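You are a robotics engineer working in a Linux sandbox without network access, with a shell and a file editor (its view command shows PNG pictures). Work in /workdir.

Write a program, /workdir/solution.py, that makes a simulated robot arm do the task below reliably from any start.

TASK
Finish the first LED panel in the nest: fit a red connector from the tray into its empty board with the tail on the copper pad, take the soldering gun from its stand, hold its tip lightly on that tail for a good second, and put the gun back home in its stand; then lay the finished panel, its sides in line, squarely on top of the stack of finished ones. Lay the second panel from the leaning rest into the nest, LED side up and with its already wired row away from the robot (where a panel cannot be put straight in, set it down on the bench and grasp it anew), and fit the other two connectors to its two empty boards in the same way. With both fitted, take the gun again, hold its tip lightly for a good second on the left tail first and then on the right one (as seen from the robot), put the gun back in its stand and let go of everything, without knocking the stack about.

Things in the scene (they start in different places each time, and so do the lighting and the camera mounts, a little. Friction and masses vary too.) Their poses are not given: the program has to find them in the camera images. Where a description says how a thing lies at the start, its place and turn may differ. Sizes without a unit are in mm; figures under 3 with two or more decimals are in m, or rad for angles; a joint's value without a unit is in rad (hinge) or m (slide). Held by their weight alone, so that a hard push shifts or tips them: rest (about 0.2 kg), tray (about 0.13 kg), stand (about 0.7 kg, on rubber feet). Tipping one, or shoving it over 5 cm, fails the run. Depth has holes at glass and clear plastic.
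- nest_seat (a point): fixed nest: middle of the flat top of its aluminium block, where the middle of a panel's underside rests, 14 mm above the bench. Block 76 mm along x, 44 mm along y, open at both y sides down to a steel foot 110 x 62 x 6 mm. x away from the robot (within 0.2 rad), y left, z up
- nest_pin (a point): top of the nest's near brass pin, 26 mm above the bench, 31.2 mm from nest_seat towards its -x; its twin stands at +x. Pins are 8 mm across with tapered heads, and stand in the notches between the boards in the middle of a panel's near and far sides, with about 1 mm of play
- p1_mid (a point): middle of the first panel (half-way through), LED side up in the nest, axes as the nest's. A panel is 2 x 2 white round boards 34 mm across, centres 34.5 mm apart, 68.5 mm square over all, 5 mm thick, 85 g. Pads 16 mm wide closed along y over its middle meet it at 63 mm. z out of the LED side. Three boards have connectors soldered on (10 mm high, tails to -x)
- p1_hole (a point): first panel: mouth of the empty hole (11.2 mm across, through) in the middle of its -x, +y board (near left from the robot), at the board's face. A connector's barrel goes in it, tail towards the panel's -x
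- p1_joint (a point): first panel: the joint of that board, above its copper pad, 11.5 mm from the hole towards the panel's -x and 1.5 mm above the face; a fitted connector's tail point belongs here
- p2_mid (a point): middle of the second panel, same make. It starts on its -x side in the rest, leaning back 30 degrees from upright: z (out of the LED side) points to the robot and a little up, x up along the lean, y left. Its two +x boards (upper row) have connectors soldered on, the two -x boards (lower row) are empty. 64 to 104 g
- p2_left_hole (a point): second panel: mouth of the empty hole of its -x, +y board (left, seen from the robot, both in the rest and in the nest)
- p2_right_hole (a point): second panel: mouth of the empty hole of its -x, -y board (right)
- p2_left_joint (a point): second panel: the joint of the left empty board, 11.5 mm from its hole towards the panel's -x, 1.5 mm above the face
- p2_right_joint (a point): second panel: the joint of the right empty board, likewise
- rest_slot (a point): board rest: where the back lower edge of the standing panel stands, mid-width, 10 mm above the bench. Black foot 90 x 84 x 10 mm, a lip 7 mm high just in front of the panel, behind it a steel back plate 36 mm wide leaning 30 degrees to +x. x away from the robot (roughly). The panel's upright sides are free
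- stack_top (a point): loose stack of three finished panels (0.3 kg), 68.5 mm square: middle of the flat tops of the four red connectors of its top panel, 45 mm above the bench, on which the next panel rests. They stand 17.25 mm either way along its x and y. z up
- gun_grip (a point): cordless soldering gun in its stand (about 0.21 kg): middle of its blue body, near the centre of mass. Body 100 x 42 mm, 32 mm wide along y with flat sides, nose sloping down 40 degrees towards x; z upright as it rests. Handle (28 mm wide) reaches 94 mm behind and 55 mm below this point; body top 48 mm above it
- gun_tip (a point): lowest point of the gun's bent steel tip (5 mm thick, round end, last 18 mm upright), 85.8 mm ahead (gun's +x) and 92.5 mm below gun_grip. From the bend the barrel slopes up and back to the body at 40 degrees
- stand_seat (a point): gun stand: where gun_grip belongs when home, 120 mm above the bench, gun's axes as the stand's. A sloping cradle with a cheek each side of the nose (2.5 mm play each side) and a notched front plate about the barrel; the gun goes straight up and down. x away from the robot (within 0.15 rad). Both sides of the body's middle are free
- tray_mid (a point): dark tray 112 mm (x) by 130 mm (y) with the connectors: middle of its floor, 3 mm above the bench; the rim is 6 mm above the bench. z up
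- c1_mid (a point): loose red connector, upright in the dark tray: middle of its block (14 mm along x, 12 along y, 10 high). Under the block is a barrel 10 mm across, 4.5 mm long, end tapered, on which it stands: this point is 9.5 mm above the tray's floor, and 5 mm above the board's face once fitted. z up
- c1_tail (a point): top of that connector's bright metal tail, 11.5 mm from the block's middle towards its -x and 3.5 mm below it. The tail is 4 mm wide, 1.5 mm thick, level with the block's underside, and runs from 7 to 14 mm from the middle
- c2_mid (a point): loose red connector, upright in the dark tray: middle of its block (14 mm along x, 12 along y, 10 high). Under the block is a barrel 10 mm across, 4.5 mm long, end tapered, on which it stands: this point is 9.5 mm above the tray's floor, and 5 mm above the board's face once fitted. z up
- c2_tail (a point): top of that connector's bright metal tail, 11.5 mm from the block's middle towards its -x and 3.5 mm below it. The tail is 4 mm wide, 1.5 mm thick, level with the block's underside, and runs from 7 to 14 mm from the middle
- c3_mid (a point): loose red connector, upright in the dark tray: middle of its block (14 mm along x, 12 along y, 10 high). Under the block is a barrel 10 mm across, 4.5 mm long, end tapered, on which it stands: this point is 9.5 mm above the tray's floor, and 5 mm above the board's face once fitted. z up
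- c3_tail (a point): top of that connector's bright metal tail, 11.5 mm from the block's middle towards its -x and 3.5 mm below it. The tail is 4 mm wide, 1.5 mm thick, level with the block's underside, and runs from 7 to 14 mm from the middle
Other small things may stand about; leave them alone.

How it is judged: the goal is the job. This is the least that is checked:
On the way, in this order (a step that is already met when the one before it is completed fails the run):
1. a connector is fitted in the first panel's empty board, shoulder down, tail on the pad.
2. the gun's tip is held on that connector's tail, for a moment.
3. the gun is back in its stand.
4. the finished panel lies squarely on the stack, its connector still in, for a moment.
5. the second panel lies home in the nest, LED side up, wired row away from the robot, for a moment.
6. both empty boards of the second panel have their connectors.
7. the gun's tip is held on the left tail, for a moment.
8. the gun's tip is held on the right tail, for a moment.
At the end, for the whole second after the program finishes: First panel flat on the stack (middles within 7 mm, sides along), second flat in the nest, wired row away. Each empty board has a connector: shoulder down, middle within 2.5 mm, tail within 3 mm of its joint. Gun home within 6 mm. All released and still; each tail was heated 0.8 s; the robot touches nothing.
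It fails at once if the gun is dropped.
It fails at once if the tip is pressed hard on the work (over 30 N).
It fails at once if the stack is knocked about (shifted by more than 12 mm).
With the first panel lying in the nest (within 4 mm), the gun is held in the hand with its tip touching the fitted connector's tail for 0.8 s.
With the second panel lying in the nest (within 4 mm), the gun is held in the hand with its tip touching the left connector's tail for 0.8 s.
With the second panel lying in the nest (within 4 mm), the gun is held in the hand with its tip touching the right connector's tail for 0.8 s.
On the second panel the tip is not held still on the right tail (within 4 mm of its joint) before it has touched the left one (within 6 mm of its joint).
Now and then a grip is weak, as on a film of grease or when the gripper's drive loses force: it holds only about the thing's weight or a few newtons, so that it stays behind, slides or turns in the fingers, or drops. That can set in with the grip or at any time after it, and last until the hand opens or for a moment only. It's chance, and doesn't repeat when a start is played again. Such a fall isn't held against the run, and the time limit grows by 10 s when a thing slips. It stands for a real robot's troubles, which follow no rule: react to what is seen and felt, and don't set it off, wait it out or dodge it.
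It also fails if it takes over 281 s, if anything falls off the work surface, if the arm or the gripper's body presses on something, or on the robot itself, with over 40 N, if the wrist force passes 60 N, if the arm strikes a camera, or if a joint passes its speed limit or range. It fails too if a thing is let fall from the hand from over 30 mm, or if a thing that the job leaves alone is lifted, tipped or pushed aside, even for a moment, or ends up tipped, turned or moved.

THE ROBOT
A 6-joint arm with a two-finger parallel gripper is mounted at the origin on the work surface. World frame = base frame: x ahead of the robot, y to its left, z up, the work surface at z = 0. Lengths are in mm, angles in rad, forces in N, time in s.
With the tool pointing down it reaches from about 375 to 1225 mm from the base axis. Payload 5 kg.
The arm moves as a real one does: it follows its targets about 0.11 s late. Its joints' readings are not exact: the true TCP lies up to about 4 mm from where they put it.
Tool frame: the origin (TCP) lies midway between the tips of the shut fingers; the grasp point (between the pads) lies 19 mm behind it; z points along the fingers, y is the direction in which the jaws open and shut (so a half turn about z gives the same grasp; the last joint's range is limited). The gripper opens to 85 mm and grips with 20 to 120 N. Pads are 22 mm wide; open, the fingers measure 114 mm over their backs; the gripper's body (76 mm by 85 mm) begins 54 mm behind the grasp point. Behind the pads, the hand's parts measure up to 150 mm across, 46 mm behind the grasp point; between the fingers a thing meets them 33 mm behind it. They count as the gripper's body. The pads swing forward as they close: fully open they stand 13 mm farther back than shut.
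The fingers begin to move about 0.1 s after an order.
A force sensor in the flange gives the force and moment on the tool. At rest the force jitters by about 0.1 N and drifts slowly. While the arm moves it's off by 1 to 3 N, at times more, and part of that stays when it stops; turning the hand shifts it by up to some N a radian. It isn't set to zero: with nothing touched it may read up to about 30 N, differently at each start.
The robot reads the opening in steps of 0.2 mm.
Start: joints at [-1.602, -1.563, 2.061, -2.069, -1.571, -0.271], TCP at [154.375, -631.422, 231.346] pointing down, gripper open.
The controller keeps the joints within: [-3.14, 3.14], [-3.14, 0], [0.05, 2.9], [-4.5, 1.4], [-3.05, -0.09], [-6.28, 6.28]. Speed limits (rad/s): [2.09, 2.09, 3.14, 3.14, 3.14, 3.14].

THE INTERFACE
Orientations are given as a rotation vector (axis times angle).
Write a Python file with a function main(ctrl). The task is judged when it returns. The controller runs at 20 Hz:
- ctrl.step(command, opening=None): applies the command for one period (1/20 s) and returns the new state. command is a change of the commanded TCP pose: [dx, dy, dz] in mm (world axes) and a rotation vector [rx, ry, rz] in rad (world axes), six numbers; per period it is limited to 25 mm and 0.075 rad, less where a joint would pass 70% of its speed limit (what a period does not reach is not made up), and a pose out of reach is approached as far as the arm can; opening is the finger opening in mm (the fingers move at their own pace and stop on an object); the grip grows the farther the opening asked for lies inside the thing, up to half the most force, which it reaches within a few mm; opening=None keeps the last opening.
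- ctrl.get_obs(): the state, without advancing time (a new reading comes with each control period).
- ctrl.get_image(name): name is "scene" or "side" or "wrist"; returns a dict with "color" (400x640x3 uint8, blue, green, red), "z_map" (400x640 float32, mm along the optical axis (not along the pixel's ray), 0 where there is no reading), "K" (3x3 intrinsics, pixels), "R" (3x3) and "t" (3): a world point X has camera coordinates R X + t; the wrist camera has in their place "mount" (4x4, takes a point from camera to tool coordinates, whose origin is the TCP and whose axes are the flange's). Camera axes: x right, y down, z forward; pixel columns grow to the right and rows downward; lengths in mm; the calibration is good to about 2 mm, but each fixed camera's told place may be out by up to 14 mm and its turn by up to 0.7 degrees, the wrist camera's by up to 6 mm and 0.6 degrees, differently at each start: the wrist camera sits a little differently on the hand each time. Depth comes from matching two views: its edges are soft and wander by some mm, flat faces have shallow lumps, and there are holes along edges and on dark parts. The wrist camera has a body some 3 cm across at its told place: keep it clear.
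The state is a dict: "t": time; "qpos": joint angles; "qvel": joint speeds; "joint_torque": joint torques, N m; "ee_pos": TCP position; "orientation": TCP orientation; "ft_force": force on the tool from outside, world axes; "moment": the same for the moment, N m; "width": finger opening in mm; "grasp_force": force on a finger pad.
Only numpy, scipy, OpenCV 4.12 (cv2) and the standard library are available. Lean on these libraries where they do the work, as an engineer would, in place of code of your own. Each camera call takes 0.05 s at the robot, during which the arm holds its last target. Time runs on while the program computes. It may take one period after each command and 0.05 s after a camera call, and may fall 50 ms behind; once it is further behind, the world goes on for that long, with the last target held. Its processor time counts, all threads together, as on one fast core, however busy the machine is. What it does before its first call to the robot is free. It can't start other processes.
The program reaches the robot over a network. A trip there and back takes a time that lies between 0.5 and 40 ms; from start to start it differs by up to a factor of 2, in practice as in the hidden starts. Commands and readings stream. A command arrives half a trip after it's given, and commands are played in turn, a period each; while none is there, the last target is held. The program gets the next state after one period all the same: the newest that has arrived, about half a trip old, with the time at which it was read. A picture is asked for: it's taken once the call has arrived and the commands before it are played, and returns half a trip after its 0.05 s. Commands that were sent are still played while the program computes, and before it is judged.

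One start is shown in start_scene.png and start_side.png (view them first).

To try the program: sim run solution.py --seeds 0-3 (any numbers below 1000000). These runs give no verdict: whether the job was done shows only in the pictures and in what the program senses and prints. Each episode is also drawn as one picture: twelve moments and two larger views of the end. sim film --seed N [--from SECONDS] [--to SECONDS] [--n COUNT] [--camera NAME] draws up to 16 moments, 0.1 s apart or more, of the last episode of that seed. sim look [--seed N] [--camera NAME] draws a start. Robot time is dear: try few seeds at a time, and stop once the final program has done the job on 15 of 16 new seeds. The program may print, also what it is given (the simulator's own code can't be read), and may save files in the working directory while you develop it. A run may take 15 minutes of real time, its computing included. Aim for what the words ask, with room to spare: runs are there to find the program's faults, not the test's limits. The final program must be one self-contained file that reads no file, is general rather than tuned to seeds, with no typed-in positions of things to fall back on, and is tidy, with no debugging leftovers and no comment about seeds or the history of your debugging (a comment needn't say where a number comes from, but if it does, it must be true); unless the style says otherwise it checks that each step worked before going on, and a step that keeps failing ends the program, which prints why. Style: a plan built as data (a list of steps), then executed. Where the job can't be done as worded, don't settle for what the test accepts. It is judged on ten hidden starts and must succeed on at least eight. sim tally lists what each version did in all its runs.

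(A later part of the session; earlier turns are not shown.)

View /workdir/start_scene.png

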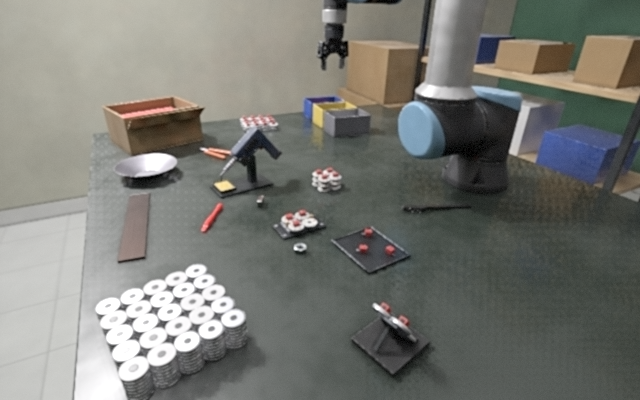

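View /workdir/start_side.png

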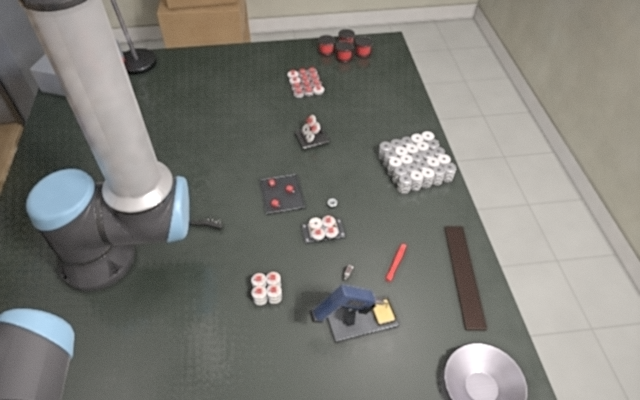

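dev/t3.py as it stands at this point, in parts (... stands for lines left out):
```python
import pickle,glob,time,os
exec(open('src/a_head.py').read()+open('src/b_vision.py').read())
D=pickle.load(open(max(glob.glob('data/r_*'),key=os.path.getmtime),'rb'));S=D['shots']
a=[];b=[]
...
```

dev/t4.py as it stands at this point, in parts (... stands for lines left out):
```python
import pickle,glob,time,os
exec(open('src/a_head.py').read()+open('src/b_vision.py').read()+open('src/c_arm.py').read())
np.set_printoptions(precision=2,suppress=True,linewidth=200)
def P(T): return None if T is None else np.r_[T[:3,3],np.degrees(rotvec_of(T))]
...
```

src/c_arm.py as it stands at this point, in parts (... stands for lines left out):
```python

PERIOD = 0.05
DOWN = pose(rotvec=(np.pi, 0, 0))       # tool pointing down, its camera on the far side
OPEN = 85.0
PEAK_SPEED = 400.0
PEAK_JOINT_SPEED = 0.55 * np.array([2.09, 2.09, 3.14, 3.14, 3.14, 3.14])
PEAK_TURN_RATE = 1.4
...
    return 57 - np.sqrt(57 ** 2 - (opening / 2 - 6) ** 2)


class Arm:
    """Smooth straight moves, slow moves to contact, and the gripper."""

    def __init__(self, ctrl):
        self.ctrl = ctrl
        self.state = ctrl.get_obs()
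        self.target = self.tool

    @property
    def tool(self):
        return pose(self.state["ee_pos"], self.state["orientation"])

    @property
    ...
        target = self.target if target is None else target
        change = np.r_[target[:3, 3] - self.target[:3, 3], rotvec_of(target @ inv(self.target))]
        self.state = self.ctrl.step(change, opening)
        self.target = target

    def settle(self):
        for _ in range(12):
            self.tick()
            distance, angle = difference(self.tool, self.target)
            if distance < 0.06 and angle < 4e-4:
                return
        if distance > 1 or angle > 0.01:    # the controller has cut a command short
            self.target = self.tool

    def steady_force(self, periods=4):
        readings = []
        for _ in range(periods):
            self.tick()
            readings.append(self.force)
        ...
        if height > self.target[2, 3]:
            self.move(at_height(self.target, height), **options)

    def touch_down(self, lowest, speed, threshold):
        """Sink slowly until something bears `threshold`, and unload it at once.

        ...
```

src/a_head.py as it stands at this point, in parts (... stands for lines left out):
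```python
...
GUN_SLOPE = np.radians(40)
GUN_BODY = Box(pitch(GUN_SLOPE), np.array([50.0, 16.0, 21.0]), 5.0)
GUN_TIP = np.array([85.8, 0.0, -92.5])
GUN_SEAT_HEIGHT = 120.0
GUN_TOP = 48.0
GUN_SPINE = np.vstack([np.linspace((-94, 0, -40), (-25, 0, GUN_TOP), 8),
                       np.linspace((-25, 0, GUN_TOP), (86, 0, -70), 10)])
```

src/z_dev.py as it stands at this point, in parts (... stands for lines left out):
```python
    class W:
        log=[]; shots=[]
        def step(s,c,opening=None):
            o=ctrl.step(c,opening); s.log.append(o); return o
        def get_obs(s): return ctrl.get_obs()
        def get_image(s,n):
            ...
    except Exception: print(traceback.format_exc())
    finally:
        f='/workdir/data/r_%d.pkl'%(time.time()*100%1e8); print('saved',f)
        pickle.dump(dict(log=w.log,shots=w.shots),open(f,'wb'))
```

```bash
cd /workdir; python3 - <<'E'
s=open('src/b_vision.py').read()
a=s.index("def tail_evidence");b=s.index("def gun_blob")
s=s[:a]+'''def tail_evidence(view, connector):
    """Support for a connector's direction, from three signs: the tail's ridge in depth, the
    dull square that lies off-centre on its top, and the dark socket opposite the tail."""
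    depth = cv2.medianBlur(view.depth.astype(np.float32), 3)
    line = TAIL + np.outer(np.linspace(-1.5, 1.5, 5), (1, 0, 0))
    left, middle, right = (np.median(view.sample(depth, apply(connector, line + (0, y, 0))))
                           for y in (5, 0, -5))
    at_tail = abs(middle - view.depth_of(apply(connector, TAIL))) < 3.5
    evidence = at_tail * np.clip(min(left, right) - middle, 0, 5)

    ahead, behind, front, back = view.sample(
        view.redness / (view.color[..., 2] + 10),
        apply(connector, [(2.6, 0, 5), (-2.6, 0, 5), (7, 0, -1), (-7, 0, 1)]))
    evidence += np.clip(8 * (behind - ahead) / max(behind, ahead, 0.01), -2, 2)
    sight = apply(inv(connector), view.camera[:3, 3])
    facing = sight[0] / np.linalg.norm(sight)
    if abs(facing) > 0.3:
        evidence += np.sign(facing) * np.clip(20 * (0.25 - (front if facing > 0 else back)), -3, 3)
    return evidence


def find_connector(view, mask, surface):
    """Pose of an upright connector, and how badly it fits."""
    def fit(start):
        return fit_box(view, BLOCK, edge, surface, start, (0, 1, 2, 5))

    edge, _ = outline(view.redness, mask)
    middle = np.median(surface, axis=0) - (0, 0, 4)
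    rough, _ = min((fit(pose(middle, (0, 0, a))) for a in (-1.05, 0, 1.05)), key=lambda f: f[1])
    return max(fit(rough), fit(rough @ yaw(np.pi)), key=lambda f: tail_evidence(view, f[0]) - 5 * f[1])


def connector_near(view, place, radius=12):
    """Pose of the connector that stands upright about a place, or None."""
    for mask, surface in red_blobs(view):
        if np.linalg.norm(np.median(surface, axis=0) - place) < radius:
            connector, misfit = find_connector(view, mask, surface)
            if misfit > 0.6: print("      misfit", misfit)  #DEV
            return connector if misfit < 0.9 else None
    return None


def find_held_connector(view, expected):
    """Pose of the connector between the pads, from the strip of its top that shows, or None."""
    x, y = np.meshgrid(np.linspace(-16, 18, 341), np.linspace(-2.0, 1.0, 7))
    strip = apply(expected, np.stack([x, y, np.full_like(x, BLOCK.half[2])], -1))
    pixels = view.project(strip)
    u, v = pixels.round().astype(int).transpose(2, 0, 1)
    depth = view.depth[v, u]
    near = np.abs(depth - view.depth_of(strip)) < 10
    profile = np.mean([view.sample(view.redness, line) for line in strip], axis=0)
    red = np.flatnonzero((profile > np.maximum(7, ndimage.maximum_filter1d(profile, 41) / 2))
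                         & ndimage.binary_dilation(near.any(0), iterations=15))
    if len(red) < 60 or np.ptp(red) < 100:
        return None
    # The red runs on over the front edge down to the socket; keep to the top's middle.
    ends = np.array([red[0] + 25, red[-1] - 40])
    rows, columns = np.nonzero(near[:, ends[0]:ends[1]])
    if len(rows) < 100:
        return None
    line = np.polyfit(columns + ends[0], depth[rows, columns + ends[0]], 1)
    back, front = apply(inv(expected), view.unproject(pixels[3, ends], np.polyval(line, ends)))
    top, along = (front + back) / 2, front - back
    return (expected @ shift(top[0], 0, top[2]) @ pitch(np.arctan2(-along[2], along[0]))
            @ shift(z=-BLOCK.half[2]))


'''+s[b:]
s=s.replace('''def match_leds(view, near, radius):
    """Match the spots about a place to LEDS: (rough pose, model points, spots), or None."""''','''def match_leds(view, near, radius, other=None):
    """Match the spots about a place to LEDS: (rough pose, model points, spots), or None.

    The LEDs of a panel known to lie at the pose `other` are left out.
    """''')
s=s.replace('''    spots, points = spots[close], points[close]
''','''    if other is not None:
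        close &= box_distance(apply(inv(other), points), np.array([34, 34, FACE])) > 4
    spots, points = spots[close], points[close]
''')
s=s.replace('def find_panel(view, near, radius=65):','def find_panel(view, near, radius=65, other=None):').replace('match = match_leds(view, near, radius)','match = match_leds(view, near, radius, other)')
s=s.replace('return *outline(blue, mask), surface','return *outline(view.color[..., 0] - view.color[..., 2], mask), surface')
s=s.replace('''    blue = view.blueness
    for mask in blobs((blue > 6)''','''    for mask in blobs((view.blueness > 6)''')
s=s.replace('''    return fit_box(view, GUN_BODY, ends, surface, expected, (0, 2, 4))[0]''','''    gun, misfit = fit_box(view, GUN_BODY, np.tile(ends, (4, 1)), surface, expected, (0, 2, 4))
    return gun if misfit < 1.5 else None''')
open('src/b_vision.py','w').write(s)

s=open('src/c_arm.py').read()
a=s.index("    def touch_down")
s=s[:a]+'''    def touch_down(self, height, beyond, threshold=1.5):
        """Sink towards a height, ever slower, until something bears `threshold`.

        The arm is stiff, so it is drawn back at once to where the contact was felt.  Returns
        False if it has gone `beyond` past the height without a contact.
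        """
        free = self.steady_force()
        while self.target[2, 3] > height - beyond:
            stride = PERIOD * np.clip(2 * (self.target[2, 3] - height), 2, 6)
            self.tick(shift(z=-stride) @ self.target)
            felt = self.force - free
            if felt[2] > threshold or np.linalg.norm(felt) > 8:
                reached = self.tool[2, 3]
                self.tick(at_height(self.target, reached + 3 * stride))
                self.tick(at_height(self.target, reached))
                return True
        return False

    def press(self, force, duration, free):
        """Bear down with a force; False if contact was not kept unbroken for the duration."""
        lowest, kept = self.target[2, 3] - 1.5, 0
        for _ in range(int(3 * duration / PERIOD)):
            felt = self.force[2] - free[2]
            kept = kept + 1 if felt > force / 2 else 0
            if kept * PERIOD >= duration:
                return True
            height = self.target[2, 3] + np.clip(0.025 * (felt - force), -0.05, 0.1)
            self.tick(at_height(self.target, max(height, lowest)))
        return False

    def set_opening(self, opening, speed=60.0):
        """Run the fingers to an opening, or onto the thing between them."""
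        start = min(self.opening, self.state["width"])
        for value in np.linspace(start, opening, int(abs(opening - start) / speed / PERIOD) + 2)[1:]:
            self.tick(opening=value)
        widths = []
        while len(widths) < 4 or (np.ptp(widths[-3:]) > 0.1 and len(widths) < 30):
            self.tick()
            widths.append(self.state["width"])

    def grip(self, width):
        """Close on a thing.  The pads push forward under load, so ease up before squeezing."""
        self.settle()
        self.set_opening(width - 1.5, 40)
        self.tick(shift(z=1) @ self.target)
        self.set_opening(width - 8, 40)
        if self.state["grasp_force"] < 0.1:
            raise StepFailed("the fingers closed on nothing")

'''
s=s.replace('''        self.target = self.tool

    @property''','''        self.target = self.tool
        self.opening = self.state["width"]
        self.last_grip = self.tool      # where the pads last felt something

    @property''',1)
s=s.replace('''        self.target = target

''','''        self.target = target
        self.opening = self.opening if opening is None else opening
        if self.state["grasp_force"] > 0.1:
            self.last_grip = self.tool

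''',1)
s=s.replace('''    def steady_force(self, periods=4):
        readings = []
        for _ in range(periods):''','''    def steady_force(self):
        self.settle()
        readings = []
        for _ in range(4):''')
s=s.replace('OPEN = 85.0\n','')
s=s.replace('''

class Arm:''','''

def lowest_fingertip(tool, opening):
    corners = CORNERS * (11, opening / 2 + 7, 0) - (0, 0, setback(opening))
    return apply(tool, corners)[:, 2].min()


def gun_clearance(tool, gun):
    """Least distance from the open hand and its camera to the gun standing in its stand."""
    points = apply(inv(tool) @ gun, GUN_PROFILE)
    return min(box_distance(points - middle, np.array(half)).min()
               for middle, half in HAND_BOXES) - GUN_BODY.half[1]


class Arm:''')
s=s.replace('# Denavit','''# (middle, half sizes) in the tool frame: fingers, their links, body, camera.
HAND_BOXES = (((0, 0, -25), (12, 57, 25)), ((0, 0, -70), (20, 75, 35)),
              ((0, 0, -125), (38, 43, 52)), ((62, -17, -145), (38, 22, 22)))
# Denavit''')
open('src/c_arm.py','w').write(s)
s=open('src/a_head.py').read()
s=s[:s.index('GUN_SEAT_HEIGHT')]+'''GUN_TOP = 48.0
# Points that fill the side view of the gun and of the stand below it.
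GUN_PROFILE = np.array([(x, 0, z) for x in range(-94, 90, 10) for z in
                        np.arange(np.interp(x, (-94, -25, 86), (-20, GUN_TOP, -55)), -120, -20)])

'''
open('src/a_head.py','w').write(s)
E
cat > src/d_job.py <<'E'

# ---------------------------------------------------------------- the job

def P(T): return None if T is None else np.round(np.r_[T[:3,3],np.degrees(rotvec_of(T))],1).tolist()  #DEV
# (gap, turn, lean, aside) of the hand, see Job.look_at.
CALIBRATION_VIEWS = ((110, -1.5, 0, -70), (45, -1.5, 0, 60), (55, 0, 0.35, 0), (45, 1.5, 0, 50),
                     (45, 1.5, 0, -50), (45, 0, -0.5, 0), (35, 0, 0, 0))
CONNECTOR_GRASP = shift(z=-1.8) @ DOWN  # the tool in the thing's frame
GUN_GRASP = shift(z=1) @ DOWN
PANEL_BITE = 8.5                        # how far the fingertips reach past a panel's middle
MOST_LEAN = 0.72                        # of the hand, which keeps the wrist off the bench
GUN_LIFT = 85.0
HEAT_FORCE = 2.2
HEAT_TIME = 1.4


def require(found, complaint):
    """Pass on a result; fail the step if it is None or False."""
    if found is None or not np.any(found):
        raise StepFailed(complaint)
    return found


def within(a, b, distance, angle):
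    return bool(np.all(np.less(difference(a, b), (distance, angle))))


def seat(panel, board):
    """Pose of a connector that is fitted in one of a panel's boards."""
    return panel @ shift(*board, FACE + BLOCK.half[2])


class Job:
    """The skills that the plan is made of, and what they have learnt about the scene."""

    def __init__(self, ctrl):
        self.ctrl = ctrl
        self.arm = Arm(ctrl)
        self.mount = np.asarray(ctrl.get_image("wrist")["mount"], float)
        self.depth_scale = 1.0
        self.places = {}        # rough places by name, the best candidate first
        self.nest = None        # pose of a panel that lies home in the nest
        self.stack = None       # pose of the stack's top panel
        self.stand = None       # pose of the gun when home
        self.panel = None       # where the panel in work was last seen
        self.fitted = {}        # poses of its well fitted connectors, by board
        self.held = None        # pose in the tool frame of what the hand holds
        self.put_back = None    # the way to be rid of that
        self.tip = None         # the held gun's tip in the tool frame

    def log(self, *a): print("%6.1f" % self.arm.state["t"], "[%.1f %.0fN]" % (self.arm.state["width"], self.arm.state["grasp_force"]), *a)  #DEV
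    # Getting about and looking

    def travel(self, goal, hang=0.0, **options):
        """Go up, across and down to a pose, over what is in the way; a load hangs `hang` lower."""
        start = self.arm.target
        turn = rotvec_of(inv(start) @ goal)
        way = [pose(s * (goal[:3, 3] - start[:3, 3])) @ start @ pose(rotvec=s * turn)
               for s in np.linspace(0, 1, 12)]
        height = max(start[2, 3], goal[2, 3])
        if np.linalg.norm(goal[:2, 3] - start[:2, 3]) > 40:
            for name, radius, top in (("stack", 110, 60), ("rest", 120, 75), ("nest", 110, 29)):
                if any(np.linalg.norm(p[:2, 3] - self.places[name][0][:2]) < radius for p in way):
                    height = max(height, top + hang + 12)
        while self.stand is not None and any(gun_clearance(at_height(p, height), self.stand) < 12
                                             for p in way):
            height += 10
        self.arm.rise(height, **options)
        self.arm.move(at_height(goal, height), **options)
        if height > goal[2, 3]:
            self.arm.move(goal, **options)

    def look(self):
        self.arm.settle()
        return View(self.ctrl.get_image("wrist"), self.arm.tool @ self.mount, self.depth_scale)

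    def look_at(self, point, gap, turn=0.0, lean=0.0, aside=0.0):
        """Picture of a point that lies `gap` beyond the TCP, nearly in line with the camera."""
        x, y, z = self.mount[:3, 3]
        goal = (pose(point) @ yaw(turn) @ pitch(lean) @ DOWN
                @ shift(0.2 * (gap - z) - x, aside - y, -gap))
        if not within(self.arm.target, goal, 10, 0.25):
            self.travel(goal)
        return self.look()

    def confirm(self, name, find):
        """Try a thing's candidate places until `find` sees it there; return what it found."""
        for _ in range(len(self.places[name])):
            found = find(self.places[name][0])
            if found is not None:
                return found
            self.places[name].append(self.places[name].pop(0))
        raise StepFailed(f"nothing right is seen where the {name} seemed to be")

    def set_down(self, goal, clear, beyond=1.2):
        """Lower the load until the tool is at `goal`; if it catches, try a little aside."""
        for x, y in ((0, 0), (0.8, 0), (-0.8, 0), (0, 0.8), (0, -0.8)):
            self.arm.move(shift(x, y, clear) @ goal, 60, 8)
            touched = self.arm.touch_down(goal[2, 3], beyond)
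            self.log("set_down", touched, round(self.arm.target[2, 3] - goal[2, 3], 2))  #DEV
            if not touched or self.arm.target[2, 3] < goal[2, 3] + 1.8:
                return True
        return False

    def release(self, opening, back):
        """Open the fingers and draw them back along their length."""
        self.arm.set_opening(opening, 40)
        self.held = self.put_back = None
        self.arm.move(self.arm.target @ shift(z=-back), 150)

    def empty_hand(self):
        """After a failure: put back what is in the hand."""
        if self.put_back and self.arm.state["grasp_force"] > 0.1:
            self.put_back()
        self.held = self.put_back = None

    # Finding the things

    def survey(self):
        image = self.ctrl.get_image("side")
        to_camera = pose(image["t"])
        to_camera[:3, :3] = image["R"]
        self.places = survey(View(image, inv(to_camera)))
        missing = [name for name, places in self.places.items() if not places]
        require(not missing, "not seen: " + ", ".join(missing))

    def locate_gun(self):
        self.stand = self.confirm("gun", lambda place: find_gun(self.look_at(place + (45, 0, 0), 70), place))
        self.log("gun", P(self.stand))  #DEV

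    def calibrate(self):
        def nested_panel(place):
            panel = find_panel(self.look_at(place, *CALIBRATION_VIEWS[0]), place, 80)
            in_nest = panel is not None and abs(panel[2, 3] - NEST_HEIGHT - FACE) < 12
            return panel if in_nest else None

        place = self.confirm("nest", nested_panel)[:3, 3]
        sightings = []
        for index, station in enumerate(CALIBRATION_VIEWS):
            view = self.look_at(place, *station) if index else self.look()
            match = match_leds(view, place, 65)
            if match is not None and np.linalg.norm(match[0][:3, 3] - place) < 25:
                sightings.append((self.arm.tool, view, match))
        require(len(sightings) >= len(CALIBRATION_VIEWS) - 1, "the LEDs show in too few views")
        self.mount, scale = calibrate(self.mount, sightings)
        self.depth_scale *= scale
        self.nest = self.panel = levelled(require(find_panel(self.look(), place), "panel not seen"))
        self.log("mount", P(self.mount), round(scale,4), [len(s[2][1]) for s in sightings], P(self.nest))  #DEV

    def locate_stack(self):
        def top_panel(place):
            return find_panel(self.look_at(place, 150), place, 80, self.panel)

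        self.stack = levelled(self.confirm("stack", top_panel))
        self.log("stack", P(self.stack))  #DEV

    def locate_second_panel(self):
        def leaning_panel(place):
            panel = find_panel(self.look_at(place - (0, 0, 10), 75, 0, -0.6), place, 90)
            return panel if panel is not None and tilt(panel) > 0.5 else None

        self.panel = self.confirm("rest", leaning_panel)
        self.log("rest", P(self.panel))  #DEV

    def inspect(self):
        """Look closely at the panel in work; note its pose and its well fitted connectors."""
        leaning = tilt(self.panel) > 0.6
        turn, lean, gap = heading(self.panel), -0.6 * leaning, 75 if leaning else 35
        while gun_clearance(levelled(self.panel) @ shift(-40, -17, gap) @ DOWN, self.stand) < 20:
            gap += 20
        view = self.look_at(self.panel[:3, 3], gap, turn, lean)
        panel = find_panel(view, self.panel[:3, 3], 65, self.stack)
        self.log("panel", P(panel))  #DEV
        self.fitted = {}
        if panel is None:
            return False
        self.panel = levelled(panel) if tilt(panel) < 0.03 else panel
        for board in (LEFT, RIGHT):
            ideal = seat(self.panel, board)
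            connector = connector_near(view, ideal[:3, 3])
            if connector is not None: self.log("  fitted", board, P(inv(ideal) @ connector))  #DEV
            if connector is not None and within(connector, ideal, 1.6, 0.13):
                self.fitted[board] = connector
        return True

    # Connectors

    def choose_connector(self):
        """The loose connector nearest to the nest."""
        def nearest(place):
            view = self.look_at(place, 90)
            fits = [find_connector(view, mask, surface) for mask, surface in red_blobs(view)
                    if np.linalg.norm(np.median(surface, axis=0) - place) < 90]
            self.log("tray", [(P(c), round(e, 2), round(tail_evidence(view, c) - tail_evidence(view, c @ yaw(np.pi)), 1)) for c, e in fits])  #DEV
            loose = [c for c, misfit in fits if misfit < 1.1 and c[2, 3] < self.nest[2, 3] + 1]
            return min(loose, key=lambda c: difference(c, self.nest)[0], default=None)

        return self.confirm("tray", nearest)

    def take_connector(self, connector):
        self.arm.tick(opening=24)
        self.travel(shift(z=25) @ connector @ CONNECTOR_GRASP)
        closer = require(connector_near(self.look(), connector[:3, 3]), "connector not seen again")
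        self.log("close", P(inv(connector) @ closer))  #DEV
        require(within(closer, connector, 3, 0.3), "the two views of the connector disagree")
        self.arm.move(closer @ CONNECTOR_GRASP, 60, 8)
        self.held = inv(CONNECTOR_GRASP)
        self.put_back = lambda: self.place_connector(closer, insist=False)
        self.arm.grip(2 * BLOCK.half[1])
        self.arm.rise(closer[2, 3] + 20, speed=100)

    def place_connector(self, goal, insist=True):
        """Carry the held connector to a pose, allowing for how it now sits between the pads."""
        self.travel(shift(z=20) @ goal @ inv(self.held), 8, speed=250)
        require(self.arm.state["grasp_force"] > 0.1, "the connector is no longer in the hand")
        view = self.look()
        expected = self.arm.tool @ self.held
        seen = find_held_connector(view, expected)
        self.log("held", None if seen is None else P(inv(expected) @ seen))  #DEV
        slipped = seen is not None and not within(seen, expected, 1.2, 0.14)
        tool = goal @ inv(seen if slipped else expected) @ self.arm.tool
        floor = goal[2, 3] - BLOCK.half[2] + 1.5
        tool = shift(z=max(0, floor - lowest_fingertip(tool, 12))) @ tool
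        landed = self.set_down(tool, BARREL_LENGTH + 2)
        require(landed or not insist, "the connector does not go into the hole")
        self.arm.tick(shift(z=0.3) @ self.arm.target)
        self.release(19, 22)

    def fit_connector(self, board):
        require(self.inspect(), "the panel is not seen")
        if board not in self.fitted:
            self.take_connector(self.choose_connector())
            self.place_connector(seat(self.panel, board))
            self.inspect()
        require(board in self.fitted, "the connector does not sit right in its board")

    # Panels

    def find_panel_again(self):
        """Look for a lost panel about the place where the fingers last felt it."""
        place = np.r_[self.arm.last_grip[:2, 3], 30]
        for gap, lean in ((155, 0), (155, -0.5)):
            panel = find_panel(self.look_at(place + (0, 0, 60 * abs(lean)), gap, 0, lean), place, 170, self.stack)
            if panel is not None:
                self.panel = panel
                return self.inspect()
        return False

    def take_panel(self):
        """Grip the panel across its sides, as square on as the bench allows."""
        slope = np.arcsin(self.panel[2, 0])
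        lean = np.sign(slope) * max(0, abs(slope) - MOST_LEAN)
        grasp = self.panel @ pitch(lean) @ DOWN @ shift(z=setback(PANEL_WIDTH) + PANEL_BITE)
        bench = self.nest[2, 3] - FACE - NEST_HEIGHT
        grasp = shift(z=max(0, bench + 1.6 - lowest_fingertip(grasp, PANEL_WIDTH))) @ grasp
        self.arm.tick(opening=78)
        self.travel(grasp @ shift(z=-35))
        self.arm.move(grasp, 60, 8)
        self.held = inv(grasp) @ self.panel
        source = self.panel
        self.put_back = lambda: self.place_panel(source)
        self.arm.grip(PANEL_WIDTH)
        self.arm.rise(grasp[2, 3] + 22, speed=50)

    def place_panel(self, goal):
        """Carry the held panel to a pose, allowing for how it now sits between the pads."""
        for _ in range(3):
            require(self.arm.state["grasp_force"] > 0.1, "the panel is no longer in the hand")
            self.travel(shift(z=22) @ goal @ inv(self.held), 15, speed=200)
            view = self.look()
            expected = self.arm.tool @ self.held
            seen = find_panel(view, expected[:3, 3], 50, self.stack)
            self.log("held", None if seen is None else P(inv(expected) @ seen))  #DEV
            require(self.arm.state["grasp_force"] > 0.1, "the panel is no longer in the hand")
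            if seen is None or not within(seen, expected, 20, 1.0):
                break
            self.held = inv(self.arm.tool) @ seen
            if within(seen, expected, 3, 0.06):
                break
        self.set_down(goal @ inv(self.held), 14 if goal is self.nest else 4, 2)
        self.panel = goal
        self.release(76, 32)

    def move_panel(self, goal):
        require(self.inspect() or self.find_panel_again(), "the panel is not seen LED side up")
        if not within(self.panel, goal, 2.5, 0.06):
            self.take_panel()
            self.place_panel(goal)
            require(self.inspect(), "the panel is not seen where it was laid")
            self.log("placed", P(inv(goal) @ self.panel))  #DEV
        require(within(self.panel, goal, 2.5, 0.06), "the panel does not lie where it belongs")

    def stack_panel(self):
        # The stack's own direction is taken unless the hand would then come close to the gun.
        top = self.stack @ shift(z=2 * FACE + 2 * BLOCK.half[2])
        goals = [top @ yaw(quarters * np.pi / 2) for quarters in (0, 1, -1, 2)]
        goals = [goal for goal in goals if abs(heading(goal)) < 2]
        self.log("clearance", [round(gun_clearance(g @ shift(z=-15) @ DOWN, self.stand)) for g in goals])  #DEV
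        self.move_panel(max(goals, key=lambda g: min(gun_clearance(g @ shift(z=-15) @ DOWN, self.stand), 8)))
        require(LEFT in self.fitted, "the stacked panel's connector does not sit right")

    def nest_panel(self):
        self.move_panel(self.nest)

    # The gun

    def held_gun(self, view):
        """The gun's pose in the tool frame, as it now shows."""
        require(self.arm.state["grasp_force"] > 0.1, "the gun is no longer in the hand")
        seen = require(find_held_gun(view, self.arm.tool @ self.held), "the held gun is not seen")
        self.log("held gun", P(inv(self.arm.tool @ self.held) @ seen))  #DEV
        return inv(self.arm.tool) @ seen

    def look_at_stand(self):
        self.travel(levelled(self.stand) @ shift(z=GUN_TOP + 32) @ DOWN)
        gun = require(find_gun(self.look(), self.stand[:3, 3]), "the gun is not seen in its stand")
        self.log("gun", P(gun))  #DEV
        return gun

    def locate_stand(self):
        self.arm.tick(opening=56)
        self.stand = self.look_at_stand()

    def take_gun(self):
        self.arm.tick(opening=56)
        gun = self.look_at_stand()
        grasp = (levelled(gun) if tilt(gun) < 0.06 else gun) @ GUN_GRASP
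        self.arm.move(grasp @ shift(z=-GUN_TOP))
        self.arm.move(grasp, 80, 8)
        self.held, self.put_back = inv(GUN_GRASP), self.return_gun
        self.arm.grip(2 * GUN_BODY.half[1])
        self.arm.rise(grasp[2, 3] + 10, speed=30)
        held = self.held_gun(self.look())
        require(within(held, self.held, 2, 0.04), "the gun slips in the fingers")
        self.arm.rise(self.stand[2, 3] + GUN_LIFT, speed=120)
        view = self.look()
        self.held = self.held_gun(view)
        require(within(held, self.held, 2, 0.03), "the gun slips in the fingers")
        tip = apply(self.arm.tool @ self.held, GUN_TIP)
        pixel = find_tip(view, self.arm.tool @ self.held)
        if pixel is not None:
            tip = view.unproject(pixel, view.depth_of(tip))
        self.tip = apply(inv(self.arm.tool), tip)
        self.log("tip", pixel, self.tip, apply(self.held, GUN_TIP))  #DEV

    def require_steady_tip(self, view):
        moved = apply(self.held_gun(view), GUN_TIP) - apply(self.held, GUN_TIP)
        self.log("moved", moved)  #DEV
        require(abs(moved[0]) < 1.5 and abs(moved[2]) < 2, "the gun has slipped in the fingers")

    def heat_tail(self, board):
        if self.held is None:
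            self.fit_connector(board)
            self.take_gun()
        connector = self.fitted[board]
        joint = np.r_[apply(connector, TAIL)[:2], apply(seat(self.panel, board), TAIL)[2]]
        # The handle hangs as low as the stack's top, so it is swung away from it.
        swing = 0.2 * np.sign(apply(inv(self.panel), self.places["stack"][0])[1])
        goal = pose(joint) @ yaw(heading(self.panel) + swing) @ DOWN @ pose(-self.tip)
        self.travel(goal @ shift(-4, 0, -16), speed=220)
        view = self.look()
        self.require_steady_tip(view)
        # Seen from here, beside the tip, the connector's place is free of the arm's errors.
        seen = connector_near(view, connector[:3, 3])
        self.log("drift", None if seen is None else P(inv(connector) @ seen))  #DEV
        if seen is not None and difference(seen, connector)[0] < 2.5:
            goal = shift(*(seen - connector)[:2, 3]) @ goal
        self.arm.move(shift(z=4) @ goal, 40, 6)
        free = self.arm.steady_force()
        touched = self.arm.touch_down(goal[2, 3], 2.5, HEAT_FORCE / 2)
        self.log("touch", touched, round(self.arm.target[2, 3] - goal[2, 3], 2))  #DEV
        heated = (touched and abs(self.arm.target[2, 3] - goal[2, 3]) < 2
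                  and self.arm.press(HEAT_FORCE, HEAT_TIME, free))
        self.log("heated", heated, round(self.arm.target[2, 3] - goal[2, 3], 2), self.arm.force - free); self.ctrl.get_image("wrist")  #DEV
        self.arm.rise(goal[2, 3] + 16, speed=60)
        require(heated, "the tip did not rest on the tail")
        self.require_steady_tip(self.look())

    def return_gun(self):
        if self.held is None:
            if within(self.look_at_stand(), self.stand, 3.5, 0.08):
                return
            self.take_gun()
        home = levelled(self.stand)
        if np.linalg.norm((self.arm.tool @ self.held - home)[:2, 3]) > 15:
            self.arm.rise(home[2, 3] + GUN_LIFT + 10, speed=120)
            self.arm.move(shift(z=GUN_LIFT + 10) @ home @ inv(self.held), 220)
        # Come down in stages, each time allowing for how the gun now sits between the pads.
        for height in (70, 35, 8):
            self.held = self.held_gun(self.look())
            above = (self.arm.tool @ self.held - home)[2, 3]
            if above > height:
                self.arm.move(shift(z=height) @ home @ inv(self.held), 80, 8)
        self.set_down(home @ inv(self.held), min(above, 4), 4)
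        self.release(56, GUN_TOP + 20)
        require(within(self.look_at_stand(), self.stand, 3.5, 0.08), "the gun is not home")

    def check_second_panel(self):
        require(self.inspect() and within(self.panel, self.nest, 3, 0.1), "the panel has left the nest")
        require(len(self.fitted) == 2, "a connector has left its place")


# ---------------------------------------------------------------- the plan

Step = namedtuple("Step", "name skill arguments", defaults=((),))
TRIES = 4

PLAN = [
    Step("survey the bench", Job.survey),
    Step("find the gun", Job.locate_gun),
    Step("calibrate the wrist camera on the first panel", Job.calibrate),
    Step("fit the first panel's connector", Job.fit_connector, (LEFT,)),
    Step("note the gun's home", Job.locate_stand),
    Step("take the gun", Job.take_gun),
    Step("heat the first panel's tail", Job.heat_tail, (LEFT,)),
    Step("put the gun back", Job.return_gun),
    Step("find the stack", Job.locate_stack),
    Step("lay the first panel on the stack", Job.stack_panel),
    Step("find the second panel", Job.locate_second_panel),
    Step("lay the second panel in the nest", Job.nest_panel),
    Step("fit the left connector", Job.fit_connector, (LEFT,)),
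    Step("fit the right connector", Job.fit_connector, (RIGHT,)),
    Step("take the gun again", Job.take_gun),
    Step("heat the left tail", Job.heat_tail, (LEFT,)),
    Step("heat the right tail", Job.heat_tail, (RIGHT,)),
    Step("put the gun back again", Job.return_gun),
    Step("check the second panel", Job.check_second_panel),
]


def execute(job, step):
    """Carry out a step, starting afresh with an empty hand after each failure."""
    for attempt in range(1, TRIES + 1):
        try:
            if attempt > 1:
                job.empty_hand()
            job.log("==", step.name)  #DEV
            step.skill(job, *step.arguments)
            return True
        except StepFailed as reason:
            print(f"{job.arm.state['t']:.1f} s: {step.name}, try {attempt}: {reason}")
    return False


def main(ctrl):
    cv2.setNumThreads(1)
    job = Job(ctrl)
    for step in PLAN:
        if not execute(job, step):
            print(f"Stopped: could not {step.name}.")
            return
    print(f"Job done after {job.arm.state['t']:.1f} s.")
E
python3 - <<'E'
s=open('/workdir/src/z_dev.py').read()
s=s.replace("        pickle.dump(","""        L=w.log; weak=[]
        for a,b,c in zip(L,L[4:],L[14:]):
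            if a['grasp_force']>25 and b['grasp_force']<15 and c['width']<a['width']+6.5 and b['op']==a['op'] and (not weak or b['t']>weak[-1][0]+1): weak.append((round(b['t'],1),round(b['grasp_force'],1)))
        print('GRIPLOSS',weak)
        pickle.dump(""").replace("o=ctrl.step(c,opening); s.log.append(o)","o=ctrl.step(c,opening); s.log.append(dict(o,op=J[0].arm.opening))")
open('/workdir/src/z_dev.py','w').write(s)
E
sh build.sh; mkdir -p logs; time sim run dev/run.py --seeds 0-1 | tee logs/a.txt
```

```text
seed 0: stopped at 159.58 s: the program stopped with an error, or used up its computing time (159.58 s, 0.78 s of it while the program computed)
  peaks (forces smoothed over 0.04 s; joint_speed as a share of its limit): {'wrist_N': 10.31, 'joint_speed': 0.54}
  printed:
    Traceback (most recent call last):
      File "/workdir/dev/run.py", line 1175, in main
        pickle.dump(dict(log=w.log,shots=w.shots),open(f,'wb'))
        ~~~~~~~~~~~^^^^^^^^^^^^^^^^^^^^^^^^^^^^^^^^^^^^^^^^^^^^
    OSError: [Errno 27] File too large
       0.0 [85.5 0N] == survey the bench
       0.0 [85.5 0N] == find the gun
       2.6 [85.5 0N] gun [542.8, -309.5, 123.6, -0.7, -0.6, 3.1]
       2.6 [85.5 0N] == calibrate the wrist camera on the first panel
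      17.1 [85.5 0N] mount [82.5, -21.0, -140.0, -14.5, -13.7, 89.3] 0.9978 [20, 19, 20, 20, 18, 20, 20] [549.6, -28.1, 17.0, 0.0, 0.0, -11.2]
      17.1 [85.5 0N] == fit the first panel's connector
      17.2 [85.5 0N] panel [549.6, -28.1, 16.9, -0.3, -0.2, -11.2]
      17.2 [85.5 0N]   fitted (-17.25, -17.25) [0.1, 0.0, 0.2, 0.0, 0.0, 1.7]
      19.0 [85.5 0N] tray [([552.0, 129.3, 13.7, 0.0, 0.0, -69.1], 0.36, 4.7), ([494.2, 100.5, 13.5, 0.0, 0.0, -61.4], 0.34, 4.8), ([500.5, 172.0, 13.1, 0.0, 0.0, -52.3], 0.28, 4.8)]
      21.4 [24.0 0N] close [0.1, -0.1, -0.8, 0.0, 0.0, 0.9]
      25.7 [9.5 59N] held [1.0, -0.0, 0.6, -0.0, 5.6, -0.0]
      28.3 [9.5 59N] set_down True 0.08
      30.3 [19.1 0N] panel [549.6, -28.2, 17.0, -0.3, -0.2, -11.2]
      30.3 [19.1 0N]   fitted (-17.25, 17.25) [-0.1, 0.3, 0.1, 0.0, 0.0, -0.0]
      30.3 [19.1 0N]   fitted (-17.25, -17.25) [0.1, 0.2, 0.1, 0.0, 0.0, 0.0]
      30.3 [19.1 0N] == note the gun's home
      33.0 [55.9 0N] gun [546.8, -308.1, 121.9, -1.1, -0.6, 2.8]
      33.0 [55.9 0N] == take the gun
      33.6 [55.9 0N] gun [547.0, -308.1, 121.8, -1.3, -0.5, 2.9]
      37.5 [31.1 61N] held gun [-0.1, 0.0, -0.2, 0.0, -0.3, -0.0]
      39.1 [31.1 61N] held gun [-0.2, 0.0, -0.2, 0.0, -0.2, -0.0]
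      39.1 [31.1 61N] tip [352.78  69.29] [86.79  1.36 93.68] [85.94 -0.   93.41]
      39.1 [31.1 61N] == heat the first panel's tail
      42.7 [31.1 61N] held gun [-0.7, 0.0, 0.5, -0.0, -0.1, -0.0]
      42.7 [31.1 61N] moved [-0.48  0.   -0.72]
      42.7 [31.1 61N] drift [0.2, -0.5, 0.7, -0.0, -0.0, -178.9]
      46.0 [31.1 61N] touch True 0.2
      47.5 [31.1 61N] heated True -0.07 [-0.41 -0.5   2.24]
      48.6 [31.1 61N] held gun [-0.7, 0.0, 0.6, 0.0, -0.2, -0.0]
      48.6 [31.1 61N] moved [-0.4   0.   -0.85]
      48.6 [31.1 61N] == put the gun back
      52.5 [31.1 61N] held gun [-0.0, -0.0, 0.0, -0.0, -0.1, 0.0]
      53.7 [31.1 61N] held gun [0.0, 0.0, -0.0, -0.0, 0.1, 0.0]
      55.0 [31.1 61N] held gun [0.0, -0.0, -0.0, -0.0, -0.3, 0.0]
      57.6 [31.1 61N] set_down True 0.47
      60.1 [55.9 0N] gun [547.0, -308.0, 121.6, -1.2, -0.5, 2.9]
      60.1 [55.9 0N] == find the stack
      61.8 [55.9 0N] stack [421.6, -186.0, 33.2, 0.0, 0.0, -14.3]
      61.8 [55.9 0N] == lay the first panel on the stack
      61.8 [55.9 0N] clearance [42, 63, 40]
      64.1 [55.9 0N] panel [549.6, -28.1, 17.0, -0.2, -0.1, -11.2]
      64.1 [55.9 0N]   fitted (-17.25, 17.25) [-0.1, 0.3, 0.1, 0.0, 0.0, -0.2]
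      64.1 [55.9 0N]   fitted (-17.25, -17.25) [0.2, 0.2, 0.2, 0.0, 0.0, 1.7]
      71.1 [60.4 56N] held [0.1, -0.1, -1.7, -0.2, 0.2, 0.2]
      74.0 [60.4 57N] set_down True -0.31
      76.3 [75.9 0N] panel [421.1, -185.9, 48.0, -0.3, -0.1, -14.6]
      76.3 [75.9 0N]   fitted (-17.25, 17.25) [-0.1, 0.3, 0.3, 0.0, 0.0, 0.1]
      76.3 [75.9 0N]   fitted (-17.25, -17.25) [0.1, 0.2, 0.1, 0.0, 0.0, 0.5]
      76.3 [75.9 0N] placed [-0.5, -0.0, -0.3, 0.0, 0.0, -0.3]
      76.3 [75.9 0N] == find the second panel
      79.3 [75.9 0N] rest [553.1, 354.7, 41.0, -5.6, -58.1, -10.1]
      79.3 [75.9 0N] == lay the second panel in the nest
      79.4 [75.9 0N] panel [553.1, 354.7, 41.1, -5.7, -58.2, -10.1]
      88.0 [61.3 62N] held [-0.6, 0.0, -1.4, -0.0, 0.8, 0.0]
      92.1 [61.3 62N] set_down True 0.03
      94.7 [75.9 0N] panel [550.0, -28.4, 16.9, -0.4, -0.3, -11.3]
      94.7 [75.9 0N] placed [0.4, -0.2, -0.0, 0.0, 0.0, -0.1]
      94.7 [75.9 0N] == fit the left connector
      94.8 [75.9 0N] panel [550.0, -28.4, 17.0, -0.3, -0.2, -11.3]
      96.8 [75.9 0N] tray [([552.0, 129.4, 13.8, 0.0, 0.0, -69.3], 0.36, 5.4), ([500.4, 172.1, 13.1, 0.0, 0.0, -52.6], 0.29, 5.1)]
      99.4 [24.0 0N] close [0.2, -0.3, -0.8, 0.0, 0.0, -0.1]
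     103.8 [9.5 59N] held [1.4, 0.0, 0.1, 0.0, 6.3, -0.0]
     105.9 [9.5 60N] set_down True 1.68
     108.0 [19.1 0N] panel [549.9, -28.5, 17.0, -0.1, -0.3, -11.0]
     108.0 [19.1 0N]   fitted (-17.25, 17.25) [-0.2, 0.5, 0.3, 0.0, 0.0, 0.0]
     108.0 [19.1 0N] == fit the right connector
     108.2 [19.1 0N] panel [549.9, -28.5, 17.0, -0.3, -0.2, -10.9]
     108.2 [19.1 0N]   fitted (-17.25, 17.25) [-0.3, 0.6, 0.1, 0.0, 0.0, 0.3]
     110.3 [19.1 0N] tray [([500.4, 172.1, 13.0, 0.0, 0.0, -52.5], 0.29, 4.8)]
     112.6 [24.0 0N] close [0.1, 0.2, 0.2, 0.0, 0.0, -0.6]
     117.2 [9.5 59N] held [1.2, -0.0, -0.1, 0.0, 5.8, -0.0]
     119.3 [9.5 59N] set_down True 1.65
     121.4 [19.1 0N] panel [549.7, -28.5, 17.0, -0.3, -0.1, -11.0]
     121.4 [19.1 0N]   fitted (-17.25, 17.25) [-0.1, 0.5, 0.2, 0.0, 0.0, 0.1]
     121.4 [19.1 0N]   fitted (-17.25, -17.25) [-0.0, 0.3, 0.3, 0.0, 0.0, -0.5]
     121.4 [19.1 0N] == take the gun again
     124.0 [55.9 0N] gun [546.9, -307.9, 121.8, -1.2, -0.6, 2.8]
     127.9 [31.1 61N] held gun [-0.1, 0.0, -0.1, 0.0, -0.3, 0.0]
     129.5 [31.1 61N] held gun [-0.1, 0.0, -0.1, 0.0, -0.4, 0.0]
     129.5 [31.1 61N] tip [352.36  69.13] [86.88  1.06 93.16] [86.3  -0.   92.99]
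     129.5 [31.1 61N] == heat the left tail
     133.0 [31.1 61N] held gun [-0.4, 0.0, 0.4, 0.0, 0.0, -0.0]
     133.0 [31.1 61N] moved [-0.45  0.   -0.38]
     133.0 [31.1 61N] drift [0.3, -0.4, 0.9, 0.0, 0.0, 0.9]
     136.2 [31.1 61N] touch True 0.51
     137.6 [31.1 61N] heated True 0.35 [-0.63  0.1   2.21]
     138.6 [31.1 61N] held gun [-0.4, 0.0, 0.4, 0.0, 0.0, 0.0]
     138.6 [31.1 61N] moved [-0.46 -0.   -0.36]
     138.6 [31.1 61N] == heat the right tail
     139.8 [31.1 61N] held gun [-0.3, 0.0, 0.3, 0.0, 0.1, 0.0]
     139.8 [31.1 61N] moved [-0.42 -0.   -0.16]
     139.8 [31.1 61N] drift [0.1, -0.3, 0.6, 0.0, 0.0, 1.7]
     143.0 [31.1 61N] touch True 0.43
     144.4 [31.1 61N] heated True 0.3 [-0.23  0.5   2.19]
     145.4 [31.1 61N] held gun [-0.1, -0.0, 0.2, -0.0, -0.0, -0.0]
     145.4 [31.1 61N] moved [-0.1   0.   -0.28]
     145.4 [31.1 61N] == put the gun back again
     149.2 [31.1 61N] held gun [0.0, -0.0, 0.0, -0.0, 0.2, 0.0]
     150.4 [31.1 61N] held gun [0.0, 0.0, -0.1, -0.0, -0.1, 0.0]
     151.7 [31.1 61N] held gun [0.0, 0.0, 0.1, -0.0, 0.1, 0.0]
     154.5 [31.1 61N] set_down True 0.14
     156.9 [55.9 0N] gun [547.0, -307.9, 121.7, -1.2, -0.5, 3.0]
     156.9 [55.9 0N] == check the second panel
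     159.5 [55.9 0N] panel [549.7, -28.4, 17.0, -0.2, -0.1, -11.1]
     159.5 [55.9 0N]   fitted (-17.25, 17.25) [-0.1, 0.5, 0.1, 0.0, 0.0, -0.6]
     159.5 [55.9 0N]   fitted (-17.25, -17.25) [-0.0, 0.2, 0.3, 0.0, 0.0, 0.5]
    Job done after 159.5 s.
    saved /workdir/data/r_21947280.pkl
    GRIPLOSS []
seed 1: stopped at 114.09 s: the program stopped with an error, or used up its computing time (114.09 s, 0.28 s of it while the program computed)
  peaks (forces smoothed over 0.04 s; joint_speed as a share of its limit): {'wrist_N': 3.67, 'joint_speed': 0.53}
  printed:
    Traceback (most recent call last):
      File "/workdir/dev/run.py", line 1175, in main
        pickle.dump(dict(log=w.log,shots=w.shots),open(f,'wb'))
        ~~~~~~~~~~~^^^^^^^^^^^^^^^^^^^^^^^^^^^^^^^^^^^^^^^^^^^^
    OSError: [Errno 27] File too large
       0.0 [85.5 0N] == survey the bench
       0.0 [85.5 0N] == find the gun
       2.7 [85.5 0N] gun [599.4, -318.4, 122.8, 1.7, -0.8, 5.8]
       2.7 [85.5 0N] == calibrate the wrist camera on the first panel
      17.3 [85.5 0N] mount [81.6, -14.1, -141.0, -14.2, -13.9, 89.3] 0.9955 [17, 20, 19, 20, 17, 20, 20] [571.1, -10.0, 17.2, 0.0, 0.0, 10.2]
      17.3 [85.5 0N] == fit the first panel's connector
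      17.4 [85.5 0N] panel [571.1, -10.0, 17.2, -0.5, -0.1, 10.2]
      17.4 [85.5 0N]   fitted (-17.25, -17.25) [0.1, 0.2, 0.3, 0.0, 0.0, 0.2]
      19.4 [85.5 0N] tray [([519.9, 211.8, 13.7, 0.0, 0.0, 142.8], 0.24, 7.0), ([462.9, 182.4, 13.7, -0.0, -0.0, -164.9], 0.4, 10.7), ([466.1, 250.3, 13.3, -0.0, -0.0, -94.2], 0.49, 6.0)]
      23.0 [24.0 0N] close [0.2, -0.0, -0.4, 0.0, 0.0, -0.5]
      28.7 [9.3 59N] held [-0.1, -0.0, -0.2, -0.0, -0.4, 0.0]
      31.2 [9.3 59N] set_down True 0.5
      33.1 [19.1 0N] panel [571.1, -10.0, 17.2, -0.3, -0.0, 10.2]
      33.1 [19.1 0N]   fitted (-17.25, 17.25) [-0.3, 0.2, 0.0, 0.0, 0.0, 0.0]
      33.1 [19.1 0N]   fitted (-17.25, -17.25) [0.2, 0.2, 0.2, 0.0, 0.0, 0.3]
      33.1 [19.1 0N] == note the gun's home
      35.8 [55.9 0N] gun [602.6, -322.8, 122.7, -0.1, -1.0, 7.4]
      35.8 [55.9 0N] == take the gun
      36.4 [55.9 0N] gun [602.7, -323.0, 122.7, -0.2, -1.0, 7.6]
      40.2 [31.1 61N] held gun [0.2, 0.0, -0.5, 0.0, -0.2, -0.0]
      41.9 [31.1 61N] held gun [0.2, -0.0, -0.6, -0.0, -0.4, -0.0]
      41.9 [31.1 61N] tip [342.16  67.05] [87.34  0.3  93.77] [86.62  0.   93.53]
      41.9 [31.1 61N] == heat the first panel's tail
      45.4 [31.1 61N] held gun [3.0, 0.0, -2.5, 0.0, 0.2, -0.0]
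      45.4 [31.1 61N] moved [ 2.7  -0.    2.82]
    45.4 s: heat the first panel's tail, try 1: the gun has slipped in the fingers
      49.4 [31.1 61N] held gun [-0.0, 0.0, 0.0, -0.0, -0.1, 0.0]
      50.5 [31.1 61N] held gun [0.0, 0.0, -0.0, 0.0, 0.2, 0.0]
      51.9 [31.1 61N] held gun [0.2, 0.0, -0.2, 0.0, -0.1, -0.0]
      54.9 [31.1 61N] set_down True -0.24
      57.3 [55.9 0N] gun [602.7, -322.4, 122.6, -0.0, -0.9, 7.6]
      57.3 [55.9 0N] == heat the first panel's tail
      59.9 [55.9 0N] panel [571.1, -9.9, 17.2, -0.3, -0.1, 10.2]
      59.9 [55.9 0N]   fitted (-17.25, 17.25) [-0.2, 0.2, 0.2, 0.0, 0.0, -0.4]
      59.9 [55.9 0N]   fitted (-17.25, -17.25) [0.3, 0.2, 0.5, 0.0, 0.0, -0.2]
      62.6 [55.9 0N] gun [602.4, -322.6, 122.8, -0.5, -1.1, 8.1]
      66.5 [31.1 61N] held gun [0.3, 0.0, -0.5, -0.0, -0.2, 0.0]
      68.1 [31.1 61N] held gun [0.6, -0.0, -0.8, -0.0, -0.2, -0.0]
      68.1 [31.1 61N] tip [342.62  66.63] [87.59  0.61 94.26] [86.72 -0.   93.98]
      71.6 [31.1 61N] held gun [2.7, 0.0, -2.2, 0.0, 0.2, 0.0]
      71.6 [31.1 61N] moved [ 2.35 -0.    2.5 ]
    71.6 s: heat the first panel's tail, try 2: the gun has slipped in the fingers
      75.6 [31.1 61N] held gun [-0.0, 0.0, 0.1, 0.0, -0.1, -0.0]
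      76.8 [31.1 61N] held gun [0.0, 0.0, 0.0, 0.0, -0.0, 0.0]
      78.1 [31.1 61N] held gun [-0.0, 0.0, -0.1, 0.0, 0.1, -0.0]
      81.1 [31.1 61N] set_down True -0.11
      83.5 [55.9 0N] gun [602.6, -322.3, 122.6, 0.1, -1.0, 7.3]
      83.5 [55.9 0N] == heat the first panel's tail
      86.1 [55.9 0N] panel [571.0, -9.9, 17.1, -0.3, 0.0, 10.1]
      86.1 [55.9 0N]   fitted (-17.25, 17.25) [-0.2, 0.2, 0.3, 0.0, 0.0, -0.2]
      86.1 [55.9 0N]   fitted (-17.25, -17.25) [0.2, 0.1, 0.4, 0.0, 0.0, 0.2]
      88.7 [55.9 0N] gun [602.6, -322.3, 122.8, 0.1, -0.9, 7.3]
      92.6 [31.1 61N] held gun [3.1, 0.0, -3.0, 0.0, -0.1, -0.0]
    92.6 s: heat the first panel's tail, try 3: the gun slips in the fingers
      93.3 [31.1 61N] held gun [0.3, 0.0, -0.7, 0.0, -0.2, 0.0]
      94.0 [31.1 61N] held gun [0.0, -0.0, 0.1, -0.0, -0.0, -0.0]
      94.6 [31.1 61N] held gun [-0.0, -0.0, -0.0, 0.0, 0.0, -0.0]
      97.2 [31.1 61N] set_down True -0.05
      99.6 [55.9 0N] gun [602.7, -322.4, 122.7, -0.2, -1.0, 7.6]
      99.6 [55.9 0N] == heat the first panel's tail
     102.2 [55.9 0N] panel [571.1, -9.9, 17.2, -0.3, 0.0, 10.1]
     102.2 [55.9 0N]   fitted (-17.25, 17.25) [-0.3, 0.2, 0.1, 0.0, 0.0, -0.1]
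     102.2 [55.9 0N]   fitted (-17.25, -17.25) [0.3, 0.1, 0.3, 0.0, 0.0, -0.1]
     105.0 [55.9 0N] gun [602.6, -322.4, 122.7, -0.1, -0.9, 7.6]
     108.9 [31.1 61N] held gun [0.3, 0.0, -0.5, -0.0, -0.3, -0.0]
     110.5 [31.1 61N] held gun [0.3, -0.0, -0.5, -0.0, -0.2, 0.0]
     110.5 [31.1 61N] tip [341.88  66.9 ] [87.43  0.15 94.1 ] [86.42  0.   93.77]
     114.0 [31.1 61N] held gun [0.1, -0.0, -3.3, 0.0, 5.5, -0.0]
     114.0 [31.1 61N] moved [-9.21  0.   11.16]
    114.0 s: heat the first panel's tail, try 4: the gun has slipped in the fingers
    Stopped: could not heat the first panel's tail.
    saved /workdir/data/r_21942008.pkl
    GRIPLOSS []
seed 0 drawn, picture: /workdir/pics/film_23_0.png
seed 1 drawn, picture: /workdir/pics/film_23_1.png
2 run

real	4m24.417s
user	0m0.029s
sys	0m0.011s
```

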